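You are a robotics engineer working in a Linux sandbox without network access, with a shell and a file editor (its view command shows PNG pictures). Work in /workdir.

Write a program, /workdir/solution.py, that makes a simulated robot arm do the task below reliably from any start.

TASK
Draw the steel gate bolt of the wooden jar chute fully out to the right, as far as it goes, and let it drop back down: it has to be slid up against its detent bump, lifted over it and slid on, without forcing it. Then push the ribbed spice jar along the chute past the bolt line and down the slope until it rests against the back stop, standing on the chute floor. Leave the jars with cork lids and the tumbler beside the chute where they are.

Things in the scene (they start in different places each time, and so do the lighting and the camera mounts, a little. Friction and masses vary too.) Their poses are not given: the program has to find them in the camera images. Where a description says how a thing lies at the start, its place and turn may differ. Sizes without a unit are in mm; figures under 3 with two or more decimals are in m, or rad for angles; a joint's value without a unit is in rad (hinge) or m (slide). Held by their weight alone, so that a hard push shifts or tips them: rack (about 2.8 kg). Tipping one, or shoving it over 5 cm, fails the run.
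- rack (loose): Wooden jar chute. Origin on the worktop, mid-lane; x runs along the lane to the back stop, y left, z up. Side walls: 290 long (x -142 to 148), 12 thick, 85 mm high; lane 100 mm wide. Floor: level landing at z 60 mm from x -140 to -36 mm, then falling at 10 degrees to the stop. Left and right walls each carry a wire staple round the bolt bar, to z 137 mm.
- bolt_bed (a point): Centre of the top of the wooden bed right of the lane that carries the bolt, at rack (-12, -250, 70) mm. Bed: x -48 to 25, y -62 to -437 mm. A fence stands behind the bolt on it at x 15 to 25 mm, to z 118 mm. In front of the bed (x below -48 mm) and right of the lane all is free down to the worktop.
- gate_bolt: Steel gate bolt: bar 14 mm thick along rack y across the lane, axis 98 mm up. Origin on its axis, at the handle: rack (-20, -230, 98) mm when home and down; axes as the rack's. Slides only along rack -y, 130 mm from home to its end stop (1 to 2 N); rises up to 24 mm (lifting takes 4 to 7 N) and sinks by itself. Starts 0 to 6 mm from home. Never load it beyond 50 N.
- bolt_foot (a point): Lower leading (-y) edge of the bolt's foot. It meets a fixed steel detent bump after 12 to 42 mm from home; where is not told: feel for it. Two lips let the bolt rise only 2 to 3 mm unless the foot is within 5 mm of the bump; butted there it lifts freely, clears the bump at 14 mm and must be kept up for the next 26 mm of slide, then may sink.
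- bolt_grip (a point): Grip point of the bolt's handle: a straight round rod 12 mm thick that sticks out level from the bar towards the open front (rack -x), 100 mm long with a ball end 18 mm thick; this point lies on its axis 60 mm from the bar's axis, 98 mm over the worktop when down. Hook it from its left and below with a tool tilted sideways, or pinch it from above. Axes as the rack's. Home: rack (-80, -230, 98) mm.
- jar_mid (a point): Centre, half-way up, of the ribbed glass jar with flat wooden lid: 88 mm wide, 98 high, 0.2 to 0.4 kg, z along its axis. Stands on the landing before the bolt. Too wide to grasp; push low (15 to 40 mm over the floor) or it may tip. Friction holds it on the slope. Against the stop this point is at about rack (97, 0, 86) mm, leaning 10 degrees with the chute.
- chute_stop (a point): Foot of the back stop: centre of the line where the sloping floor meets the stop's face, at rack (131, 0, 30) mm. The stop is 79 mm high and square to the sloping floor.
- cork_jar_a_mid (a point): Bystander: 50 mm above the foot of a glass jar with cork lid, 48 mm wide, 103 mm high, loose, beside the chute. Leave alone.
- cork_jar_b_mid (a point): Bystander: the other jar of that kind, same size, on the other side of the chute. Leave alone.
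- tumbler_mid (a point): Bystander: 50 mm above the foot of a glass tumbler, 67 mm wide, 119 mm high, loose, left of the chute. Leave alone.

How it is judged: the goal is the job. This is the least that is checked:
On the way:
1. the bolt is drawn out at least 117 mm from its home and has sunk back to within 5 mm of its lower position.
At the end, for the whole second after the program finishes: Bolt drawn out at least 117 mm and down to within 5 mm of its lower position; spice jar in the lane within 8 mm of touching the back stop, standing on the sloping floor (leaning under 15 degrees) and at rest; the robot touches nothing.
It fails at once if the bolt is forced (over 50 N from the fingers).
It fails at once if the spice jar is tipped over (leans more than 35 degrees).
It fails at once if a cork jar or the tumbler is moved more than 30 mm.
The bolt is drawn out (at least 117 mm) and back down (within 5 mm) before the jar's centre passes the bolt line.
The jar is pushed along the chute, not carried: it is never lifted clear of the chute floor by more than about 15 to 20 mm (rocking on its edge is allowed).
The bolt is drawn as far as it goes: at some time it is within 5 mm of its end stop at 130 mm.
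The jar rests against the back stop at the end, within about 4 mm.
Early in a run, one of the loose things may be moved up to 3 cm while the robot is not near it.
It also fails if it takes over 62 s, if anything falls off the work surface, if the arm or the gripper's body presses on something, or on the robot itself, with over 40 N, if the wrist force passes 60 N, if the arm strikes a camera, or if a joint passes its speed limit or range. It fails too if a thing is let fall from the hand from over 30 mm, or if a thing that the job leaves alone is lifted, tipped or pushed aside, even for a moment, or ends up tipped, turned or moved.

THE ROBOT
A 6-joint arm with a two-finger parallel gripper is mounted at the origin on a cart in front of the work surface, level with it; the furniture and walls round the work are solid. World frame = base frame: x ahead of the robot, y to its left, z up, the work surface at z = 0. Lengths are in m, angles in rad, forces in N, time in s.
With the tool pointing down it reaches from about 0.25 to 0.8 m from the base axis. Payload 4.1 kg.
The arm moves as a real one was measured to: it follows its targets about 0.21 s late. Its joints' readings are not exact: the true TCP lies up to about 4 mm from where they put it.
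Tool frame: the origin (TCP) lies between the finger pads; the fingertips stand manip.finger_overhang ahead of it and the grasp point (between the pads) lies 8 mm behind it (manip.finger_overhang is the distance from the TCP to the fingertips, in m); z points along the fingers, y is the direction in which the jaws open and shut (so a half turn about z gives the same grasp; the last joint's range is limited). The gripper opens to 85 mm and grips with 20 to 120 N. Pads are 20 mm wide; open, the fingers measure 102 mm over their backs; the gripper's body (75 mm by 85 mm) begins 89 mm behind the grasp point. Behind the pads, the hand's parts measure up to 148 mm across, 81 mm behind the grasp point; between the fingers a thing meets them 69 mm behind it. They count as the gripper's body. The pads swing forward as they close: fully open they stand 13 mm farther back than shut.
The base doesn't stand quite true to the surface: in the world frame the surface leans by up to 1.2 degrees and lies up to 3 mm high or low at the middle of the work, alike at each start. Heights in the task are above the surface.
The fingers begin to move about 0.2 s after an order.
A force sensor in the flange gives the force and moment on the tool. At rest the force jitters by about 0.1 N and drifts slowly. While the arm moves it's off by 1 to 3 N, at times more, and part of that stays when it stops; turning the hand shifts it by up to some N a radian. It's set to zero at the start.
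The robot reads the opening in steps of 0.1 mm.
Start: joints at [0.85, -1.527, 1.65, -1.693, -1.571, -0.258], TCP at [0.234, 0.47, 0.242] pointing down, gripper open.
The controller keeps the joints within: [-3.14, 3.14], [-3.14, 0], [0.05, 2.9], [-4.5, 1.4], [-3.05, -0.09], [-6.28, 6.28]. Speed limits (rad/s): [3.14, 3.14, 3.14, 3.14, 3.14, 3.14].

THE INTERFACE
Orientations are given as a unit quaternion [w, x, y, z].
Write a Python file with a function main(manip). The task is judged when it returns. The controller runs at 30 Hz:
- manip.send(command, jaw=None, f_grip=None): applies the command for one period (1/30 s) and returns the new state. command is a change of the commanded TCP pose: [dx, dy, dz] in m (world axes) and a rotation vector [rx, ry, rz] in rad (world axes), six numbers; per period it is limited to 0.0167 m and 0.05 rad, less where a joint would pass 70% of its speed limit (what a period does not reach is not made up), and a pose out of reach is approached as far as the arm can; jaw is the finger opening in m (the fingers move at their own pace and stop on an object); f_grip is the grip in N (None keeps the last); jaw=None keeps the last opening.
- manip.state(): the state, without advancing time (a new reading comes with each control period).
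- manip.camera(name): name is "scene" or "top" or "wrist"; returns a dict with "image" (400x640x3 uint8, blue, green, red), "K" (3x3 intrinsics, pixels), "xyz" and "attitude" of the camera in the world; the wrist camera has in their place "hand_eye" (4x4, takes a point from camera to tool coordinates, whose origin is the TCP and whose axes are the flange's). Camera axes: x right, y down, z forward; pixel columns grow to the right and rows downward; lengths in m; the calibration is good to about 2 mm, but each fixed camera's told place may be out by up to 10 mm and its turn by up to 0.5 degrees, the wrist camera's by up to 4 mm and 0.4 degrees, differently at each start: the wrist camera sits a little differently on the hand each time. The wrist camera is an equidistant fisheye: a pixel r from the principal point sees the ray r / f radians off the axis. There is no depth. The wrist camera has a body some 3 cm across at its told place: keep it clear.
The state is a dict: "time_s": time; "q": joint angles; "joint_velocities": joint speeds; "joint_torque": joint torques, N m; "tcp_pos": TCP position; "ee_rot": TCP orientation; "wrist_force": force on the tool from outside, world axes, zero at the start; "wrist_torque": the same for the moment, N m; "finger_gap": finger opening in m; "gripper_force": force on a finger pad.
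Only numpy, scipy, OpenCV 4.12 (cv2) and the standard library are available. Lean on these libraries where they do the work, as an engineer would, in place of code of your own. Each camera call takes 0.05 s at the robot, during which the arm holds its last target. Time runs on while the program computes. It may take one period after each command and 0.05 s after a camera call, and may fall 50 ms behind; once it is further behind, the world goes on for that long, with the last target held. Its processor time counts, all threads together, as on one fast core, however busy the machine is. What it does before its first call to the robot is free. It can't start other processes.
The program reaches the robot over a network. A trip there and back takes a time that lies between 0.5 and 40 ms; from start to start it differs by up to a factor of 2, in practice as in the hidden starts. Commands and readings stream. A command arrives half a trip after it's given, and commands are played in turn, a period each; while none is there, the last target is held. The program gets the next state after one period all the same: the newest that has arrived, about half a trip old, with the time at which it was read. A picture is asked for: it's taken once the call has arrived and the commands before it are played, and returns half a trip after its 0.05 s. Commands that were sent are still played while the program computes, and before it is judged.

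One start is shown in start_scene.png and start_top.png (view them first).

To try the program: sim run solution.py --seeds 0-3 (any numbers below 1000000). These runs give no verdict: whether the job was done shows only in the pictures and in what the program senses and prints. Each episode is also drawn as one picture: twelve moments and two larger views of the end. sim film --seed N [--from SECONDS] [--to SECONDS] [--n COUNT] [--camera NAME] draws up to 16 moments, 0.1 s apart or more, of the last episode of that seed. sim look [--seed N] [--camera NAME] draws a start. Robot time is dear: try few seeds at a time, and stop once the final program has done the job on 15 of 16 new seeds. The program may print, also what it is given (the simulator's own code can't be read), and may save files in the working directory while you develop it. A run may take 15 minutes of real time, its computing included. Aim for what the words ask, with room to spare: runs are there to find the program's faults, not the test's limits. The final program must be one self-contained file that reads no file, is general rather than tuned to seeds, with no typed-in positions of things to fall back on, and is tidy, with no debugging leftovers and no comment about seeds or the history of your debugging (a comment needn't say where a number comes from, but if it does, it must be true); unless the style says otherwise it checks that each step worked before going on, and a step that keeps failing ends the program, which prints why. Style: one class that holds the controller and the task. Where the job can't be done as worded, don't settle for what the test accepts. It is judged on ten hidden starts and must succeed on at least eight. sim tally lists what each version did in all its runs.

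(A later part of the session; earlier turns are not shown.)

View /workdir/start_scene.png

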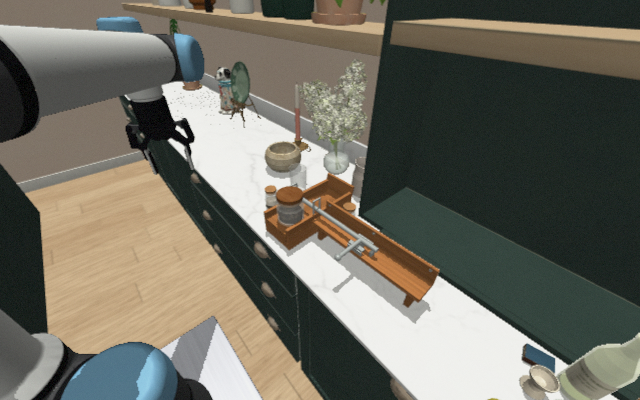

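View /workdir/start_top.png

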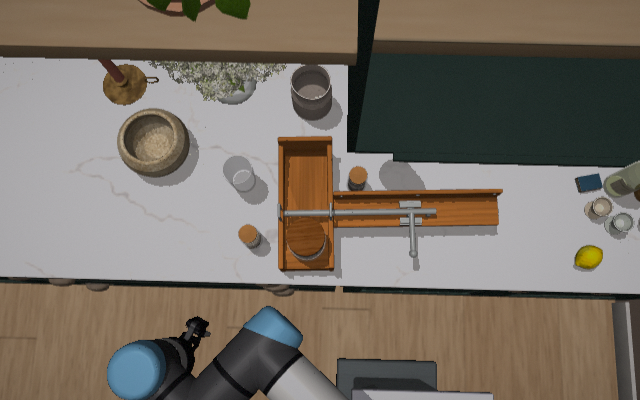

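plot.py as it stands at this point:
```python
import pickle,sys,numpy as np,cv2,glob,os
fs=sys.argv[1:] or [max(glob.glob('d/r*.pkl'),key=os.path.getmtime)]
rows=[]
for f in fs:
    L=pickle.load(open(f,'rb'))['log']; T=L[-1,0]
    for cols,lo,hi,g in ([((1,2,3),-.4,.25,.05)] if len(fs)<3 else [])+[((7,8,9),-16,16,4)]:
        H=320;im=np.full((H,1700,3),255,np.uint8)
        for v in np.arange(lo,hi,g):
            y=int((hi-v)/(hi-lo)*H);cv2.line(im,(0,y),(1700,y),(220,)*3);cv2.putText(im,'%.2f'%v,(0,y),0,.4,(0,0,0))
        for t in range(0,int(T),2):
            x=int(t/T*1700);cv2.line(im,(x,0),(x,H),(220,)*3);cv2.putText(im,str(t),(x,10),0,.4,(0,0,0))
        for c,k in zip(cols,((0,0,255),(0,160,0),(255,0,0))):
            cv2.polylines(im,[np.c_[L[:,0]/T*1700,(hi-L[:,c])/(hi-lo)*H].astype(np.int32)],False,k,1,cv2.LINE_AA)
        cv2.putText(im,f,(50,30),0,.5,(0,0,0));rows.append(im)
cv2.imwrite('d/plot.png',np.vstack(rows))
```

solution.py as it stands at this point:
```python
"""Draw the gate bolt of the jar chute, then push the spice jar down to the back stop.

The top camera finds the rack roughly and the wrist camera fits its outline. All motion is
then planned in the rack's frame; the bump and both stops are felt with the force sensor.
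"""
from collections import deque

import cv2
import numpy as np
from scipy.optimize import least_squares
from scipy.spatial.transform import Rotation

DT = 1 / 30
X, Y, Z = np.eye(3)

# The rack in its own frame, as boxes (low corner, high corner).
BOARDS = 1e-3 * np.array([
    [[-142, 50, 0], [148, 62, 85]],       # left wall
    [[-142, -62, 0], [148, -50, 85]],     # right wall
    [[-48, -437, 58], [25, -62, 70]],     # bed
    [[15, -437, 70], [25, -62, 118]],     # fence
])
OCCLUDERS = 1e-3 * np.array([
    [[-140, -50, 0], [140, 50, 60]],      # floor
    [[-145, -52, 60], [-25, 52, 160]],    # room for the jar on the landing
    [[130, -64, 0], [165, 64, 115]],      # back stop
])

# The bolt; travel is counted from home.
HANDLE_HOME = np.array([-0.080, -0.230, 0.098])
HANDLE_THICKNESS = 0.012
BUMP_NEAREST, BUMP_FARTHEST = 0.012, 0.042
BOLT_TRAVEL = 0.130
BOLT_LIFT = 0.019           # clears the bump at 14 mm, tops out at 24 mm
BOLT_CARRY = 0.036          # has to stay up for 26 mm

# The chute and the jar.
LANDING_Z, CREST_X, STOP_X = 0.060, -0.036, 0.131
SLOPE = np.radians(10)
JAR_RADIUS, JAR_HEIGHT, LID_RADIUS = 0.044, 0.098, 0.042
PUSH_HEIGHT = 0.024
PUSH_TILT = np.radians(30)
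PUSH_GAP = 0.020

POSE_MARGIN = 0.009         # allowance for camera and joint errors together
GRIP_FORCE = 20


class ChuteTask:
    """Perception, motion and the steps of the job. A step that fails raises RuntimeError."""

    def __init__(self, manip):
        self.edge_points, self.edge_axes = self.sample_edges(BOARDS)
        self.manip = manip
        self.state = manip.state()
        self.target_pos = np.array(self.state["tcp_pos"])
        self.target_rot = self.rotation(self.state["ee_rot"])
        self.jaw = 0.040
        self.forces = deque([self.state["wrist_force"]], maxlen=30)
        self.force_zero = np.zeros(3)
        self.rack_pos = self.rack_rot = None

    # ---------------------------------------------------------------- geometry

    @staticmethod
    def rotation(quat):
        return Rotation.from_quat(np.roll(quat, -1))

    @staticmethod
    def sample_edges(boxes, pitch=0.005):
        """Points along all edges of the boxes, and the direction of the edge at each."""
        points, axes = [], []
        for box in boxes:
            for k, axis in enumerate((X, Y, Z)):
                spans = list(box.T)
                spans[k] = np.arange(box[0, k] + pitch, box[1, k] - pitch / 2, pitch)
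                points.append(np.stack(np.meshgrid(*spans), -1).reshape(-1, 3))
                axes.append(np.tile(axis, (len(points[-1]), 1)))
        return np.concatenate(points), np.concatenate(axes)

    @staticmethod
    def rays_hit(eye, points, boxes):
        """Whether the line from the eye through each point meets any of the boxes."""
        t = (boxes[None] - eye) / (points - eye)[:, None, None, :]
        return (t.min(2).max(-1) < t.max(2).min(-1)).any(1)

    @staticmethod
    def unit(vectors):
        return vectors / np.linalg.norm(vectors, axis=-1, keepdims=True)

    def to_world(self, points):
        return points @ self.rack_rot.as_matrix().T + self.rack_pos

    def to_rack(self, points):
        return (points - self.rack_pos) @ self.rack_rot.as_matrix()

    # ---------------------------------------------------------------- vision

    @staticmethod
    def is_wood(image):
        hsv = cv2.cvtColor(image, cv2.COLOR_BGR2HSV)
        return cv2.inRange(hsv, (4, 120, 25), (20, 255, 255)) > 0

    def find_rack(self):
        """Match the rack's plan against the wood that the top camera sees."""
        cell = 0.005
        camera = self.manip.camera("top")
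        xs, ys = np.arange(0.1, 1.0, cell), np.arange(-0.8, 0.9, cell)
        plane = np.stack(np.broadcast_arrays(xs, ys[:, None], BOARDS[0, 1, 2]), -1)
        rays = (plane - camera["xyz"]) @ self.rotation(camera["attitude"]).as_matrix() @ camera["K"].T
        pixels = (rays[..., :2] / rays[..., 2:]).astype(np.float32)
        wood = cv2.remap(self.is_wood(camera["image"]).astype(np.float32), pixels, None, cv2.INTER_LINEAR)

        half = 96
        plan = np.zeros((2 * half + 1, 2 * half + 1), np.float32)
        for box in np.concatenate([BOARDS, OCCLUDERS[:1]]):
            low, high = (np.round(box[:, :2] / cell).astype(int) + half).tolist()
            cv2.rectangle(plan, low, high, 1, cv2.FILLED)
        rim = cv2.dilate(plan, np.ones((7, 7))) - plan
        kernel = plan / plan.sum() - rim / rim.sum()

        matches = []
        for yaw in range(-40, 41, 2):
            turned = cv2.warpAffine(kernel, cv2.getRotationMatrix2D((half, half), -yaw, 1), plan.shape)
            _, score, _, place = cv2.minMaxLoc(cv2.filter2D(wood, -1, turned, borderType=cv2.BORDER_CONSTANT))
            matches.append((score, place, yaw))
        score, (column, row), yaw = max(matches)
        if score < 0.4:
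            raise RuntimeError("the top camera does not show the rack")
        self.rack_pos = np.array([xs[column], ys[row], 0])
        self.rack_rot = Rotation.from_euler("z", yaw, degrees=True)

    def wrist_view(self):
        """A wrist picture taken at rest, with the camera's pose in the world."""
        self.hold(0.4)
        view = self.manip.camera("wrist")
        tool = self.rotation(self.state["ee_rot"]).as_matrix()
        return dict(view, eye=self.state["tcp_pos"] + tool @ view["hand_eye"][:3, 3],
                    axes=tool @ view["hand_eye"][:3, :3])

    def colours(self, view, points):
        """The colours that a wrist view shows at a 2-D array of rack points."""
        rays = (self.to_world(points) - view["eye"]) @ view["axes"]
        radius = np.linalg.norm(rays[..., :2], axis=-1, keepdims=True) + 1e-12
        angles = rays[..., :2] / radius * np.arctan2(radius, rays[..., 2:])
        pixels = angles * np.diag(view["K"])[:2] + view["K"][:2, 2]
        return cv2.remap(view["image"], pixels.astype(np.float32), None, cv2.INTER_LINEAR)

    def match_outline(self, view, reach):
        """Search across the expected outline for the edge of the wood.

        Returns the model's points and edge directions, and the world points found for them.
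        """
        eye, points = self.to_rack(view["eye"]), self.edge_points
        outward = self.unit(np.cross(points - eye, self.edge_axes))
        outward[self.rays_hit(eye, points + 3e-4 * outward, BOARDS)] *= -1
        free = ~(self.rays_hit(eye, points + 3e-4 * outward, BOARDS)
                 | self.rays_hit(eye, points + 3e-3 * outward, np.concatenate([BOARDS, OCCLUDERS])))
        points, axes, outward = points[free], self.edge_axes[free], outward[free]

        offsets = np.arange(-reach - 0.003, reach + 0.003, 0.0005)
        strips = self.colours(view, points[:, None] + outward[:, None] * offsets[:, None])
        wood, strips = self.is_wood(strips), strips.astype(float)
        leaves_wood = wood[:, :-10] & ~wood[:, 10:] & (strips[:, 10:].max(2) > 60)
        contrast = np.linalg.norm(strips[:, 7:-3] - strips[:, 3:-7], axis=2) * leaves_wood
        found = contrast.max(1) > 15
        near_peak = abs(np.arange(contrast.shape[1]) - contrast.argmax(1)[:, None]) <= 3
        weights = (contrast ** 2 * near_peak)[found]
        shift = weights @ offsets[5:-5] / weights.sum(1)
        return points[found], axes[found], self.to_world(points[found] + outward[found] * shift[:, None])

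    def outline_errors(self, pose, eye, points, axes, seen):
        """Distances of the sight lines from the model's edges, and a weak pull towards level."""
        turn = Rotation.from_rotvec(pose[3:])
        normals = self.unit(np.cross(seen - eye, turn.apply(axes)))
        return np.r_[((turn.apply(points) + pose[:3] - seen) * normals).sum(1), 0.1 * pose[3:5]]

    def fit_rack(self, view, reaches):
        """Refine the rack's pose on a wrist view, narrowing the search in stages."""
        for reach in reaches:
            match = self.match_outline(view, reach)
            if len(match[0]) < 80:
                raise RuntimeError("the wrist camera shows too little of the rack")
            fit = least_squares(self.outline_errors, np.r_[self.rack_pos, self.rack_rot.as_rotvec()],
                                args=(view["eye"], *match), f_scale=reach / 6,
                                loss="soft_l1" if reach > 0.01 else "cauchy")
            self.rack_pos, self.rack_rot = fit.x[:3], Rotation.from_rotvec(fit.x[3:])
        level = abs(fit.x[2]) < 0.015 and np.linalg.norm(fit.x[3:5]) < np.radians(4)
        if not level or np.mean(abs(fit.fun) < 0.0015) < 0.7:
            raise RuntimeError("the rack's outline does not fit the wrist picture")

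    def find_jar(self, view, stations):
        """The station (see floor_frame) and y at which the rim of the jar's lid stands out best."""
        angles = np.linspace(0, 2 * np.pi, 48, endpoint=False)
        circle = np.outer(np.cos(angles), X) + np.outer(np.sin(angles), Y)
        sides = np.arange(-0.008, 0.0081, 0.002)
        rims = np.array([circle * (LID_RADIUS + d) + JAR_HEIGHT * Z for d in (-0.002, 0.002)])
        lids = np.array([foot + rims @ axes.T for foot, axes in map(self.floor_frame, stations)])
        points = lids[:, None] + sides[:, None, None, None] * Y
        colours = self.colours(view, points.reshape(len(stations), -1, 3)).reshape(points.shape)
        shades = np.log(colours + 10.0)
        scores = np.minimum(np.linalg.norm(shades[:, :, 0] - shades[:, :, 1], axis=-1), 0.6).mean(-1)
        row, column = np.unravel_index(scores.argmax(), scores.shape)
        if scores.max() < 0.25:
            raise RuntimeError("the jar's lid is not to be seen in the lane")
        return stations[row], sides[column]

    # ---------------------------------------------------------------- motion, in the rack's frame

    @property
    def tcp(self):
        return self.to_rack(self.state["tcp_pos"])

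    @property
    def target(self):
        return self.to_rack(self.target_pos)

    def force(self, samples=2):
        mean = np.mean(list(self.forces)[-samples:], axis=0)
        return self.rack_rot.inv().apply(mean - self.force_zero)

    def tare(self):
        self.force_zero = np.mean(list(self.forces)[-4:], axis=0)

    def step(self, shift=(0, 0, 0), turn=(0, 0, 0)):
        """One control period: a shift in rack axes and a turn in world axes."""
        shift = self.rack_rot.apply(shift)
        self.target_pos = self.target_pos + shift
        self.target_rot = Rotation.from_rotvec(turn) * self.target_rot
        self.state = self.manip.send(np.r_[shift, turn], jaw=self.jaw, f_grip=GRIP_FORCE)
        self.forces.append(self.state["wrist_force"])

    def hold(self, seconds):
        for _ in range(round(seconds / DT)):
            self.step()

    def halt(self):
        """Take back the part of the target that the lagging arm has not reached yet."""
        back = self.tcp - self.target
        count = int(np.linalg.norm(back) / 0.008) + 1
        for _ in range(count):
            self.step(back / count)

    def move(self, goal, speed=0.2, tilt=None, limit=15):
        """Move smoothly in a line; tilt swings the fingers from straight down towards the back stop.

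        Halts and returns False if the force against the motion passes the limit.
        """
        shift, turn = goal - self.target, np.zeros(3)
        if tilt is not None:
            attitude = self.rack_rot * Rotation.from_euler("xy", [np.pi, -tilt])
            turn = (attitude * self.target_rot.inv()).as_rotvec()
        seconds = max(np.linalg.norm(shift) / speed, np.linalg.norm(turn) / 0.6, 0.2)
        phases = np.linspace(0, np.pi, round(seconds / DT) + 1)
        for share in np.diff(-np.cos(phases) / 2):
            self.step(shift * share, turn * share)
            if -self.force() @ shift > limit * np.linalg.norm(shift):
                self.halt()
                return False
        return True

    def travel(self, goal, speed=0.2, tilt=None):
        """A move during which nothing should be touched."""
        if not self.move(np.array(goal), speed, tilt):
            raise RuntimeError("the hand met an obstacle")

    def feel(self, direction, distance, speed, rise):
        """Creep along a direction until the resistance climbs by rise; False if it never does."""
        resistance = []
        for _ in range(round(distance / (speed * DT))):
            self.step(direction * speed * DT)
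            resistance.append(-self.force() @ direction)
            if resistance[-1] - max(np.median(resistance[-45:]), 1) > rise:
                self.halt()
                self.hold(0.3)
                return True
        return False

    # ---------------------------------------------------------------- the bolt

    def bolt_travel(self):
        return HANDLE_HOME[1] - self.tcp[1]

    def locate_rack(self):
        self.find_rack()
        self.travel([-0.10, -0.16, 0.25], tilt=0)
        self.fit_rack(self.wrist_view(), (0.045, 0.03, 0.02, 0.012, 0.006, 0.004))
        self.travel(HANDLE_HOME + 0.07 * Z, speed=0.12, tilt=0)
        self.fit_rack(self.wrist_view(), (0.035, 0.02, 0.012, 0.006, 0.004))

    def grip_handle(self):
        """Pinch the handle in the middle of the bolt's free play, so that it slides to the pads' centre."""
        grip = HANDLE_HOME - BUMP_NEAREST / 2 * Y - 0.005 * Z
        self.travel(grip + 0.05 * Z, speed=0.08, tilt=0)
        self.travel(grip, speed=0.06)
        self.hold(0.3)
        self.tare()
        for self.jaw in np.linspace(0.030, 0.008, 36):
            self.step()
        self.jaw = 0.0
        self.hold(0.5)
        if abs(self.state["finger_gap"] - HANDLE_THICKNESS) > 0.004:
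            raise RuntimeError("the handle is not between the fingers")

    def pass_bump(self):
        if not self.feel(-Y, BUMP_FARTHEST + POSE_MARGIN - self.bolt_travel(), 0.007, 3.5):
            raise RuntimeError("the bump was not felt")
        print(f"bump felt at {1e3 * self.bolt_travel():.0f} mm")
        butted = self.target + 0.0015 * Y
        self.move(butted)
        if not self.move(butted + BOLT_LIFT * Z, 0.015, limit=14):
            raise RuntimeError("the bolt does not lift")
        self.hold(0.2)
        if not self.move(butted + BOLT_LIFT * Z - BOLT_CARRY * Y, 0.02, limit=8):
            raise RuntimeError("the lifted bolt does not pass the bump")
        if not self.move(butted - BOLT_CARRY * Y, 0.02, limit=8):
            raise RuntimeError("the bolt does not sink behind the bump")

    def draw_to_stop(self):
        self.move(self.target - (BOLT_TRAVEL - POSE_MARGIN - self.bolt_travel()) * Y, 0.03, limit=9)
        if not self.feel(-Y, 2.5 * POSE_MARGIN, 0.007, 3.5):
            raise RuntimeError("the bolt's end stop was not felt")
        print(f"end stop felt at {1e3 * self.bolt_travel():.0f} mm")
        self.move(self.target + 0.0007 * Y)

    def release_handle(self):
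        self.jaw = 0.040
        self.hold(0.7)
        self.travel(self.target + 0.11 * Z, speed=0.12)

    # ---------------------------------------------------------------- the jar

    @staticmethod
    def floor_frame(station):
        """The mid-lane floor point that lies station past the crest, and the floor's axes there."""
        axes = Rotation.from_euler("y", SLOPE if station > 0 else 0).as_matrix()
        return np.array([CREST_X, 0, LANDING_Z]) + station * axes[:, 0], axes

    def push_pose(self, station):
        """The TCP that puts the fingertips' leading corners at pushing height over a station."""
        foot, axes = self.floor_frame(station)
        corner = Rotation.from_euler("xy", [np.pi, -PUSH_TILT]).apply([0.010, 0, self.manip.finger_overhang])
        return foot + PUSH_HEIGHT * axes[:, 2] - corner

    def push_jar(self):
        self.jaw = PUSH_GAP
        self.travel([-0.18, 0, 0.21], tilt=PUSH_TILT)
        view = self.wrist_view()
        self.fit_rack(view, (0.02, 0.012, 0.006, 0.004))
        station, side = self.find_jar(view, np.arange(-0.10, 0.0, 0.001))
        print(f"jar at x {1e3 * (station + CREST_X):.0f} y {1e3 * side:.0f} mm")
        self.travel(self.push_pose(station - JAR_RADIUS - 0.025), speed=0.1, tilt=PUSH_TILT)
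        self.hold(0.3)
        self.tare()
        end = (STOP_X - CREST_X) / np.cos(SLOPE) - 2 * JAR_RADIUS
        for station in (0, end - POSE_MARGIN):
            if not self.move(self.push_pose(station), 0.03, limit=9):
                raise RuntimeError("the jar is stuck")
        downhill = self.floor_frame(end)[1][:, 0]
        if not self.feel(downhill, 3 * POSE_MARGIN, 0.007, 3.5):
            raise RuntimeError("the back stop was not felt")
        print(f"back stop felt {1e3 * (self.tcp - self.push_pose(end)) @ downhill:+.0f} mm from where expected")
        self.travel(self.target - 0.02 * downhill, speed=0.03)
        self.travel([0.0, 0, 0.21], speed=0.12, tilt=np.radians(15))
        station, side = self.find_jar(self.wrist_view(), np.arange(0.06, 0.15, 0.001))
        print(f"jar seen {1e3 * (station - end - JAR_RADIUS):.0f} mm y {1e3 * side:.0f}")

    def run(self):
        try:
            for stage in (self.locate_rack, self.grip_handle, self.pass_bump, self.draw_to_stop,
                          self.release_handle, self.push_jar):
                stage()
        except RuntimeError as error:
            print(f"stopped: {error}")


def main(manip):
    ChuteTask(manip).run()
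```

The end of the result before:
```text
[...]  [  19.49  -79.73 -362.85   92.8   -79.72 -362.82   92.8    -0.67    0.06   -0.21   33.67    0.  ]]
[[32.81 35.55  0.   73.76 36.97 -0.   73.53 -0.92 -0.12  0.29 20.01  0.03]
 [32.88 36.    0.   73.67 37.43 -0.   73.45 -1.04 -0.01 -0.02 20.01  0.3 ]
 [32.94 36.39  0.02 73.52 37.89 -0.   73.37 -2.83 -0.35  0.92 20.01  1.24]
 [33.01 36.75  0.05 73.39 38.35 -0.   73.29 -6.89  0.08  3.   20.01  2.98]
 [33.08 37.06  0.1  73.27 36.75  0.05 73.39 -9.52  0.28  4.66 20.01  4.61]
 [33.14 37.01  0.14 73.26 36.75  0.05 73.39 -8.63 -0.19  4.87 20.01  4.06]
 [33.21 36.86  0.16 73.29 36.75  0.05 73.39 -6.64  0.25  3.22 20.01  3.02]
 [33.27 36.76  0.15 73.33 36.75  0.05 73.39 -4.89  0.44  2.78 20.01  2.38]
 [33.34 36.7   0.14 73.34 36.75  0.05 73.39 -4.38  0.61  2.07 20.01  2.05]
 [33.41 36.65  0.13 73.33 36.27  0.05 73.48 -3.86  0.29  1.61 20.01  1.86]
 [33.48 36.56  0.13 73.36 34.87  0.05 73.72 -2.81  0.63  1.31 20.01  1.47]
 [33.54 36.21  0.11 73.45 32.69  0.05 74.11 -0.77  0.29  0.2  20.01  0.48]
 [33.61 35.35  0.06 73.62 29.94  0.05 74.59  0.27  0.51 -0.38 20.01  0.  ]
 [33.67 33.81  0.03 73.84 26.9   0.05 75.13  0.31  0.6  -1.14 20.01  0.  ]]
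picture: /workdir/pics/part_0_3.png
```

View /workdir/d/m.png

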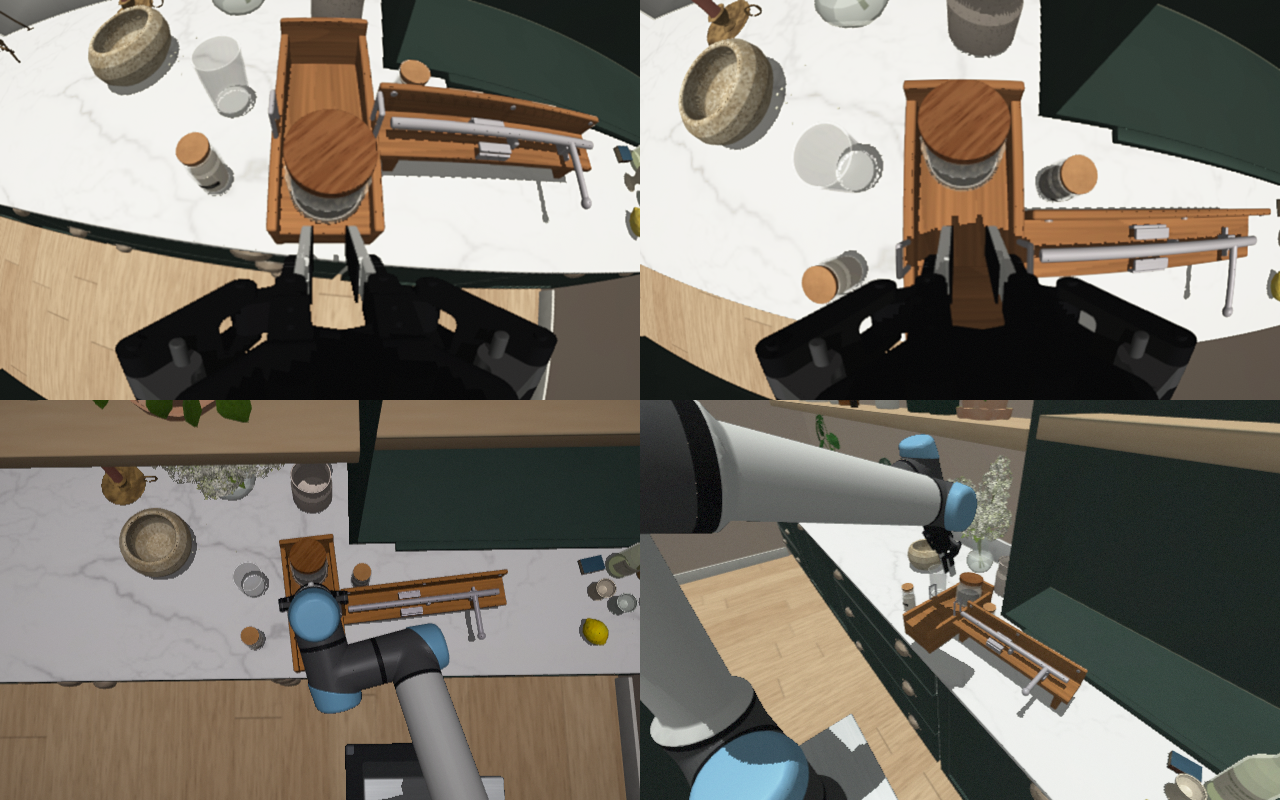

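```bash
cd /workdir; cat > edit.py <<'E'
s=open('solution.py').read()
def sub(a,b):
    global s
    assert s.count(a)==1,a
    s=s.replace(a,b)
def between(a,b,new):
    global s
    i=s.index(a); j=s.index(b,i); s=s[:i]+new+s[j:]
between('PUSH_HEIGHT =','\n\nclass','''JAR_END_STATION = (STOP_X - CREST_X) / np.cos(SLOPE) - JAR_RADIUS
PUSH_HEIGHT = 0.026
PUSH_TILT = np.radians(25)  # keeps the hand clear of the jar's lid

# The hand.
OPEN_GAP, PUSH_GAP = 0.040, 0.016
GRIP_FORCE = 20
GRIP_Z = HANDLE_HOME[2] - 0.005
LOOK_Z = 0.210              # TCP height that clears everything on the rack
POSE_MARGIN = 0.010         # allowance for camera and joint errors together
FEEL_SPEED = 0.006
CONTACT_RISE, CONTACT_FORCE = 3.0, 8.0
ADMITTANCE = 1.5e-4         # m/s per N, along the axes in which the hand gives way
TRIES = 3
''')
sub('''        self.jaw = 0.040
        self.forces = deque([self.state["wrist_force"]], maxlen=30)''','''        self.jaw = OPEN_GAP
        self.soft_axes = np.zeros(3)
        self.forces = deque([self.state["wrist_force"]], maxlen=4)''')
sub('np.mean(list(self.forces)[-4:], axis=0)','np.mean(self.forces, axis=0)')
between('    def wrist_view','    def match_outline','')
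between('    def find_rack','        half = 96','''    def top_view(self):
        view = self.manip.camera("top")
        return dict(view, fisheye=False, eye=view["xyz"], axes=self.rotation(view["attitude"]).as_matrix())

    def wrist_view(self):
        """A wrist picture taken at rest, with the camera's pose in the world."""
        self.hold(0.4)
        view = self.manip.camera("wrist")
        tool = self.rotation(self.state["ee_rot"]).as_matrix()
        return dict(view, fisheye=True, eye=self.state["tcp_pos"] + tool @ view["hand_eye"][:3, 3],
                    axes=tool @ view["hand_eye"][:3, :3])

    @staticmethod
    def colours(view, points):
        """The colours that a view shows at a 2-D array of world points."""
        rays = (points - view["eye"]) @ view["axes"]
        radius = np.linalg.norm(rays[..., :2], axis=-1, keepdims=True) + 1e-12
        scale = np.arctan2(radius, rays[..., 2:]) / radius if view["fisheye"] else 1 / rays[..., 2:]
        pixels = rays[..., :2] * scale * np.diag(view["K"])[:2] + view["K"][:2, 2]
        return cv2.remap(view["image"], pixels.astype(np.float32), None, cv2.INTER_LINEAR)

    def find_rack(self, view):
        """Place the rack roughly by matching its plan against the wood in a view from above."""
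        cell = 0.005
        xs, ys = np.arange(0.1, 1.0, cell), np.arange(-0.8, 0.9, cell)
        plane = np.stack(np.broadcast_arrays(xs, ys[:, None], BOARDS[0, 1, 2]), -1)
        wood = self.is_wood(self.colours(view, plane)).astype(np.float32)

''')
sub('"the top camera does not show the rack"','"the rack is not to be seen"')
sub('self.colours(view, points[:, None] + outward[:, None] * offsets[:, None])','self.colours(view, self.to_world(points[:, None] + outward[:, None] * offsets[:, None]))')
between('    def fit_rack','    # ---------------------------------------------------------------- motion','''    def fit_rack(self, view):
        """Refine the rack's pose on a wrist view, narrowing the search in stages."""
        before = self.rack_pos, self.rack_rot
        for reach in (0.025, 0.018, 0.012, 0.006, 0.004):
            match = self.match_outline(view, reach)
            if len(match[0]) < 80:
                break
            fit = least_squares(self.outline_errors, np.r_[self.rack_pos, self.rack_rot.as_rotvec()],
                                args=(view["eye"], *match), f_scale=reach / 6,
                                loss="soft_l1" if reach > 0.01 else "cauchy")
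            self.rack_pos, self.rack_rot = fit.x[:3], Rotation.from_rotvec(fit.x[3:])
        else:
            on_worktop = abs(fit.x[2]) < 0.015 and np.linalg.norm(fit.x[3:5]) < np.radians(4)
            if on_worktop and np.mean(abs(fit.fun) < 0.0015) > 0.6:
                return
        self.rack_pos, self.rack_rot = before
        raise RuntimeError("the rack's outline does not fit the wrist picture")

    def find_drawn_bolt(self, view):
        """The bolt's travel, from where its handle hides the wood near the end of the bed."""
        travels = BOLT_TRAVEL + np.arange(-0.03, 0.03, 0.0005)
        points = HANDLE_HOME - travels[:, None, None] * Y + np.linspace(0.038, 0.046, 9)[:, None] * X
        steel = self.is_wood(self.colours(view, self.to_world(points))).mean(1) < 0.5
        if not steel.any():
            raise RuntimeError("the handle is not to be seen near the end stop")
        return np.median(travels[steel])

    def find_jar(self, view):
        """The jar's station (see floor_frame): the one at which the rim of its lid stands out best."""
        stations = np.arange(-0.10, JAR_END_STATION + 0.01, 0.001)
        sides = np.linspace(-0.008, 0.008, 9)
        angles = np.linspace(0, 2 * np.pi, 48, endpoint=False)
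        circle = np.outer(np.cos(angles), X) + np.outer(np.sin(angles), Y)
        rims = np.array([circle * (LID_RADIUS + d) + JAR_HEIGHT * Z for d in (-0.002, 0.002)])
        lids = np.array([foot + rims @ axes.T for foot, axes in map(self.floor_frame, stations)])
        points = self.to_world(lids[:, None] + sides[:, None, None, None] * Y)
        shades = np.log(self.colours(view, points.reshape(len(stations), -1, 3)) + 10.0).reshape(points.shape)
        contrast = np.linalg.norm(shades[:, :, 0] - shades[:, :, 1], axis=-1)
        scores = np.minimum(contrast, 0.6).mean(-1).max(-1)
        if scores.max() < 0.25:
            raise RuntimeError("the jar's lid is not to be seen in the lane")
        return stations[scores.argmax()]

''')
sub('''        shift = self.rack_rot.apply(shift)
''','''        shift = self.rack_rot.apply(shift + self.soft_axes * self.force() * ADMITTANCE * DT)
''')
between('    def feel','\n\ndef main','''    def feel(self, direction, distance):
        """Creep along a direction until the resistance climbs; False if it never does."""
        resistance = deque(maxlen=45)
        for _ in range(round(distance / (FEEL_SPEED * DT))):
            self.step(direction * FEEL_SPEED * DT)
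            resistance.append(-self.force() @ direction)
            if resistance[-1] > min(max(np.median(resistance), 1.5) + CONTACT_RISE, CONTACT_FORCE):
                self.halt()
                self.hold(0.2)
                return True
        return False

    def butt(self, direction, distance):
        """Feel for something fixed: it counts once it is met twice at the same place."""
        end, last = self.target @ direction + distance, -np.inf
        while self.feel(direction, end - self.target @ direction):
            if self.tcp @ direction - last < 0.001:
                return True
            last = self.tcp @ direction
            self.move(self.target - 0.001 * direction)
            self.hold(0.2)
        return False

    # ---------------------------------------------------------------- the bolt

    def bolt_travel(self):
        return HANDLE_HOME[1] - self.target[1]

    def move_to_height(self, height, speed, limit):
        return self.move(np.r_[self.target[:2], height], speed, limit=limit)

    def open_hand(self):
        self.jaw, self.soft_axes = OPEN_GAP, np.zeros(3)
        if self.state["finger_gap"] < OPEN_GAP - 0.005:
            self.hold(0.6)

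    def approach_rack(self):
        self.find_rack(self.top_view())
        self.travel([-0.10, -0.16, 0.25], tilt=0)

    def locate_rack(self):
        """Search afresh from close by, since the rack may have been moved in the meantime."""
        view = self.wrist_view()
        self.find_rack(view)
        self.fit_rack(view)

    def grip_handle(self):
        """Pinch the handle in the middle of the bolt's free play, so that it slides to the pads' centre."""
        self.open_hand()
        self.travel(HANDLE_HOME + 0.07 * Z, speed=0.12, tilt=0)
        self.fit_rack(self.wrist_view())
        grip = np.r_[HANDLE_HOME[:2], GRIP_Z] - BUMP_NEAREST / 2 * Y
        self.travel(grip + 0.05 * Z, speed=0.08, tilt=0)
        self.travel(grip, speed=0.06)
        self.hold(0.4)
        self.tare()
        self.soft_axes = X + Y + Z
        for gap in np.linspace(0.030, 0.008, 36):
            self.jaw = gap
            self.step()
        self.jaw = 0.0
        self.hold(0.4)
        if abs(self.state["finger_gap"] - HANDLE_THICKNESS) > 0.004:
            raise RuntimeError("the handle is not between the fingers")

    def pass_bump(self):
        """Slide up against the bump, ease off, lift, carry the foot across and set it down."""
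        self.move_to_height(GRIP_Z, 0.015, limit=5)
        self.soft_axes = X + Z
        if not self.butt(-Y, BUMP_FARTHEST + 1.5 * POSE_MARGIN - self.bolt_travel()):
            raise RuntimeError("the bump was not felt")
        print(f"bump felt at {1e3 * self.bolt_travel():.0f} mm")
        self.move(self.target + 0.001 * Y)
        self.soft_axes, down = X, self.target[2]
        # The first part of the lift is slow, in case the lips still hold the bolt down.
        if not (self.move_to_height(down + 0.007, 0.007, limit=11)
                and self.move_to_height(down + BOLT_LIFT, 0.02, limit=13)):
            raise RuntimeError("the bolt does not lift")
        self.hold(0.2)
        if not self.move(self.target - BOLT_CARRY * Y, 0.02, limit=CONTACT_FORCE):
            raise RuntimeError("the lifted bolt does not pass the bump")
        self.move_to_height(down + 0.001, 0.02, limit=3)
        if self.target[2] > down + 0.004:
            raise RuntimeError("the bolt does not sink behind the bump")

    def draw_to_stop(self):
        self.soft_axes = X + Z
        self.move(self.target - (BOLT_TRAVEL - POSE_MARGIN - self.bolt_travel()) * Y, 0.03, limit=CONTACT_FORCE)
        if not self.butt(-Y, BOLT_TRAVEL + 1.5 * POSE_MARGIN - self.bolt_travel()):
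            raise RuntimeError("the bolt's end stop was not felt")
        print(f"end stop felt at {1e3 * self.bolt_travel():.0f} mm")
        if self.bolt_travel() < BOLT_TRAVEL - POSE_MARGIN:
            raise RuntimeError("the bolt sticks short of its end stop")
        if self.tcp[2] > GRIP_Z + 0.005:
            raise RuntimeError("the bolt is not down")
        self.move(self.target + 0.0005 * Y)

    def release_handle(self):
        self.open_hand()
        self.travel([*self.target[:2], 0.15], speed=0.1)
        self.travel([-0.09, -0.26, LOOK_Z], speed=0.15)
        view = self.wrist_view()
        self.fit_rack(view)
        travel = self.find_drawn_bolt(view)
        print(f"bolt seen {1e3 * travel:.0f} mm from home")
        if travel < BOLT_TRAVEL - 0.006:
            raise RuntimeError("the bolt is not fully drawn")

    # ---------------------------------------------------------------- the jar

    @staticmethod
    def floor_frame(station):
        """The mid-lane floor point at a station (distance past the crest), and the floor's axes there."""
        tilt = SLOPE if station > 0 else 0
        along = np.cos(tilt) * X - np.sin(tilt) * Z
        return np.array([CREST_X, 0, LANDING_Z]) + station * along, np.c_[along, Y, np.cross(along, Y)]

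    def push_pose(self, station):
        """The TCP that puts the fingertips' leading corners on the back of a jar at this station."""
        foot, axes = self.floor_frame(station - JAR_RADIUS)
        corner = Rotation.from_euler("xy", [np.pi, -PUSH_TILT]).apply([0.010, 0, self.manip.finger_overhang])
        return foot + PUSH_HEIGHT * axes[:, 2] - corner

    def look_for_jar(self, x, tilt):
        self.travel([x, 0, LOOK_Z], speed=0.16, tilt=tilt)
        view = self.wrist_view()
        self.fit_rack(view)
        return self.find_jar(view)

    def push_jar(self):
        """Push low with both fingertips, following the floor, until the back stop is felt."""
        self.jaw = PUSH_GAP
        start = self.look_for_jar(-0.17, PUSH_TILT)
        print(f"jar seen {1e3 * (JAR_END_STATION - start):.0f} mm from the back stop")
        behind = self.push_pose(start - 2.5 * POSE_MARGIN)
        self.travel([behind[0], 0, LOOK_Z], tilt=PUSH_TILT)
        self.travel(behind, speed=0.1)
        self.hold(0.4)
        self.tare()
        downhill = self.floor_frame(JAR_END_STATION)[1][:, 0]
        stations = [station for station in (JAR_RADIUS, JAR_END_STATION - POSE_MARGIN) if station > start]
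        butted = (all(self.move(self.push_pose(station), 0.035, limit=CONTACT_FORCE) for station in stations)
                  and self.butt(downhill, 4 * POSE_MARGIN))
        short = (self.push_pose(JAR_END_STATION) - self.tcp) @ downhill
        self.travel(self.target - 0.015 * downhill, speed=0.025)
        self.travel(self.target + 0.04 * Z, speed=0.08)
        if not butted or short > POSE_MARGIN:
            raise RuntimeError("the jar did not reach the back stop")
        gap = JAR_END_STATION - self.look_for_jar(-0.02, np.radians(15))
        print(f"jar's gap to the back stop: {1e3 * short:.0f} mm by touch, {1e3 * gap:.0f} mm by sight")
        if gap > 0.004:
            raise RuntimeError("the jar stands off the back stop")

    # ---------------------------------------------------------------- the job

    def attempt(self, stage):
        for count in range(1, TRIES + 1):
            try:
                stage()
                return True
            except RuntimeError as error:
                print(f"{stage.__name__}, try {count} of {TRIES}: {error}")
        return False

    def run(self):
        for stage in (self.approach_rack, self.locate_rack, self.grip_handle, self.pass_bump,
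                      self.draw_to_stop, self.release_handle, self.push_jar):
            if not self.attempt(stage):
                print(f"stopped: {stage.__name__} keeps failing")
                return
        print("done")
''')
open('solution.py','w').write(s)
E
python3 edit.py; cat solution.py tail.txt > dev.py; sim run dev.py --seeds 0-2; python3 plot.py $(ls -t d/r*.pkl | head -3)
```

View /workdir/d/plot.png

```text
seed 0: ran (44.33 s, 0.39 s of it while the program computed)
  peaks (forces smoothed over 0.04 s; joint_speed as a share of its limit): {'wrist_N': 8.52, 'joint_speed': 0.34}
  printed:
      fit t=2.7 [538.1, 288.1, -0.8] [-0.19, -1.2, -3.19] 236 0.97
      fit t=4.3 [537.3, 289.0, 1.2] [0.48, -0.82, -3.12] 228 0.93
    bump felt at 39 mm
    end stop felt at 133 mm
      fit t=27.4 [537.8, 289.6, 0.1] [0.42, -0.77, -3.13] 219 0.91
    bolt seen 136 mm from home
      fit t=29.5 [536.7, 288.4, -0.4] [1.35, -1.03, -2.93] 264 0.87
    jar seen 175 mm from the back stop
      fit t=42.9 [535.6, 287.9, 0.3] [0.87, -1.21, -3.06] 210 0.99
    jar's gap to the back stop: -4 mm by touch, -1 mm by sight
    done
    d/r311661.pkl
seed 1: ran (43.28 s, 0.52 s of it while the program computed)
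  peaks (forces smoothed over 0.04 s; joint_speed as a share of its limit): {'wrist_N': 8.19, 'joint_speed': 0.34}
  printed:
      fit t=2.9 [549.1, 287.9, -2.8] [-0.75, -0.82, 11.25] 237 0.96
      fit t=4.5 [550.8, 288.0, -0.1] [-0.35, -1.6, 11.28] 217 0.91
    bump felt at 27 mm
    end stop felt at 136 mm
      fit t=26.5 [549.0, 289.5, -1.9] [-0.7, -0.9, 11.31] 206 0.92
    bolt seen 130 mm from home
      fit t=28.7 [550.4, 288.1, -0.2] [1.2, -1.27, 11.4] 243 0.69
    jar seen 172 mm from the back stop
      fit t=41.8 [548.7, 288.0, 1.4] [0.69, -1.4, 11.34] 206 0.97
    jar's gap to the back stop: -3 mm by touch, 2 mm by sight
    done
    d/r306576.pkl
seed 2: ran (43.6 s, 0.44 s of it while the program computed)
  peaks (forces smoothed over 0.04 s; joint_speed as a share of its limit): {'wrist_N': 8.88, 'joint_speed': 0.34}
  printed:
      fit t=2.7 [538.8, 280.6, -4.3] [-0.8, -1.42, -2.3] 236 0.99
      fit t=4.3 [538.3, 282.4, -3.0] [0.07, -0.88, -2.23] 223 0.92
    bump felt at 33 mm
    end stop felt at 133 mm
      fit t=26.6 [539.0, 282.5, -4.0] [-0.17, -0.82, -2.27] 213 0.93
    bolt seen 137 mm from home
      fit t=28.7 [537.6, 280.6, -1.8] [1.05, -1.23, -2.22] 261 0.91
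    jar seen 180 mm from the back stop
      fit t=42.1 [535.8, 281.1, -1.5] [0.45, -1.22, -2.27] 211 0.98
    jar's gap to the back stop: -3 mm by touch, -2 mm by sight
    done
    d/r295987.pkl
seed 0 drawn, picture: /workdir/pics/film_7_0.png
seed 1 drawn, picture: /workdir/pics/film_7_1.png
seed 2 drawn, picture: /workdir/pics/film_7_2.png
3 run
```

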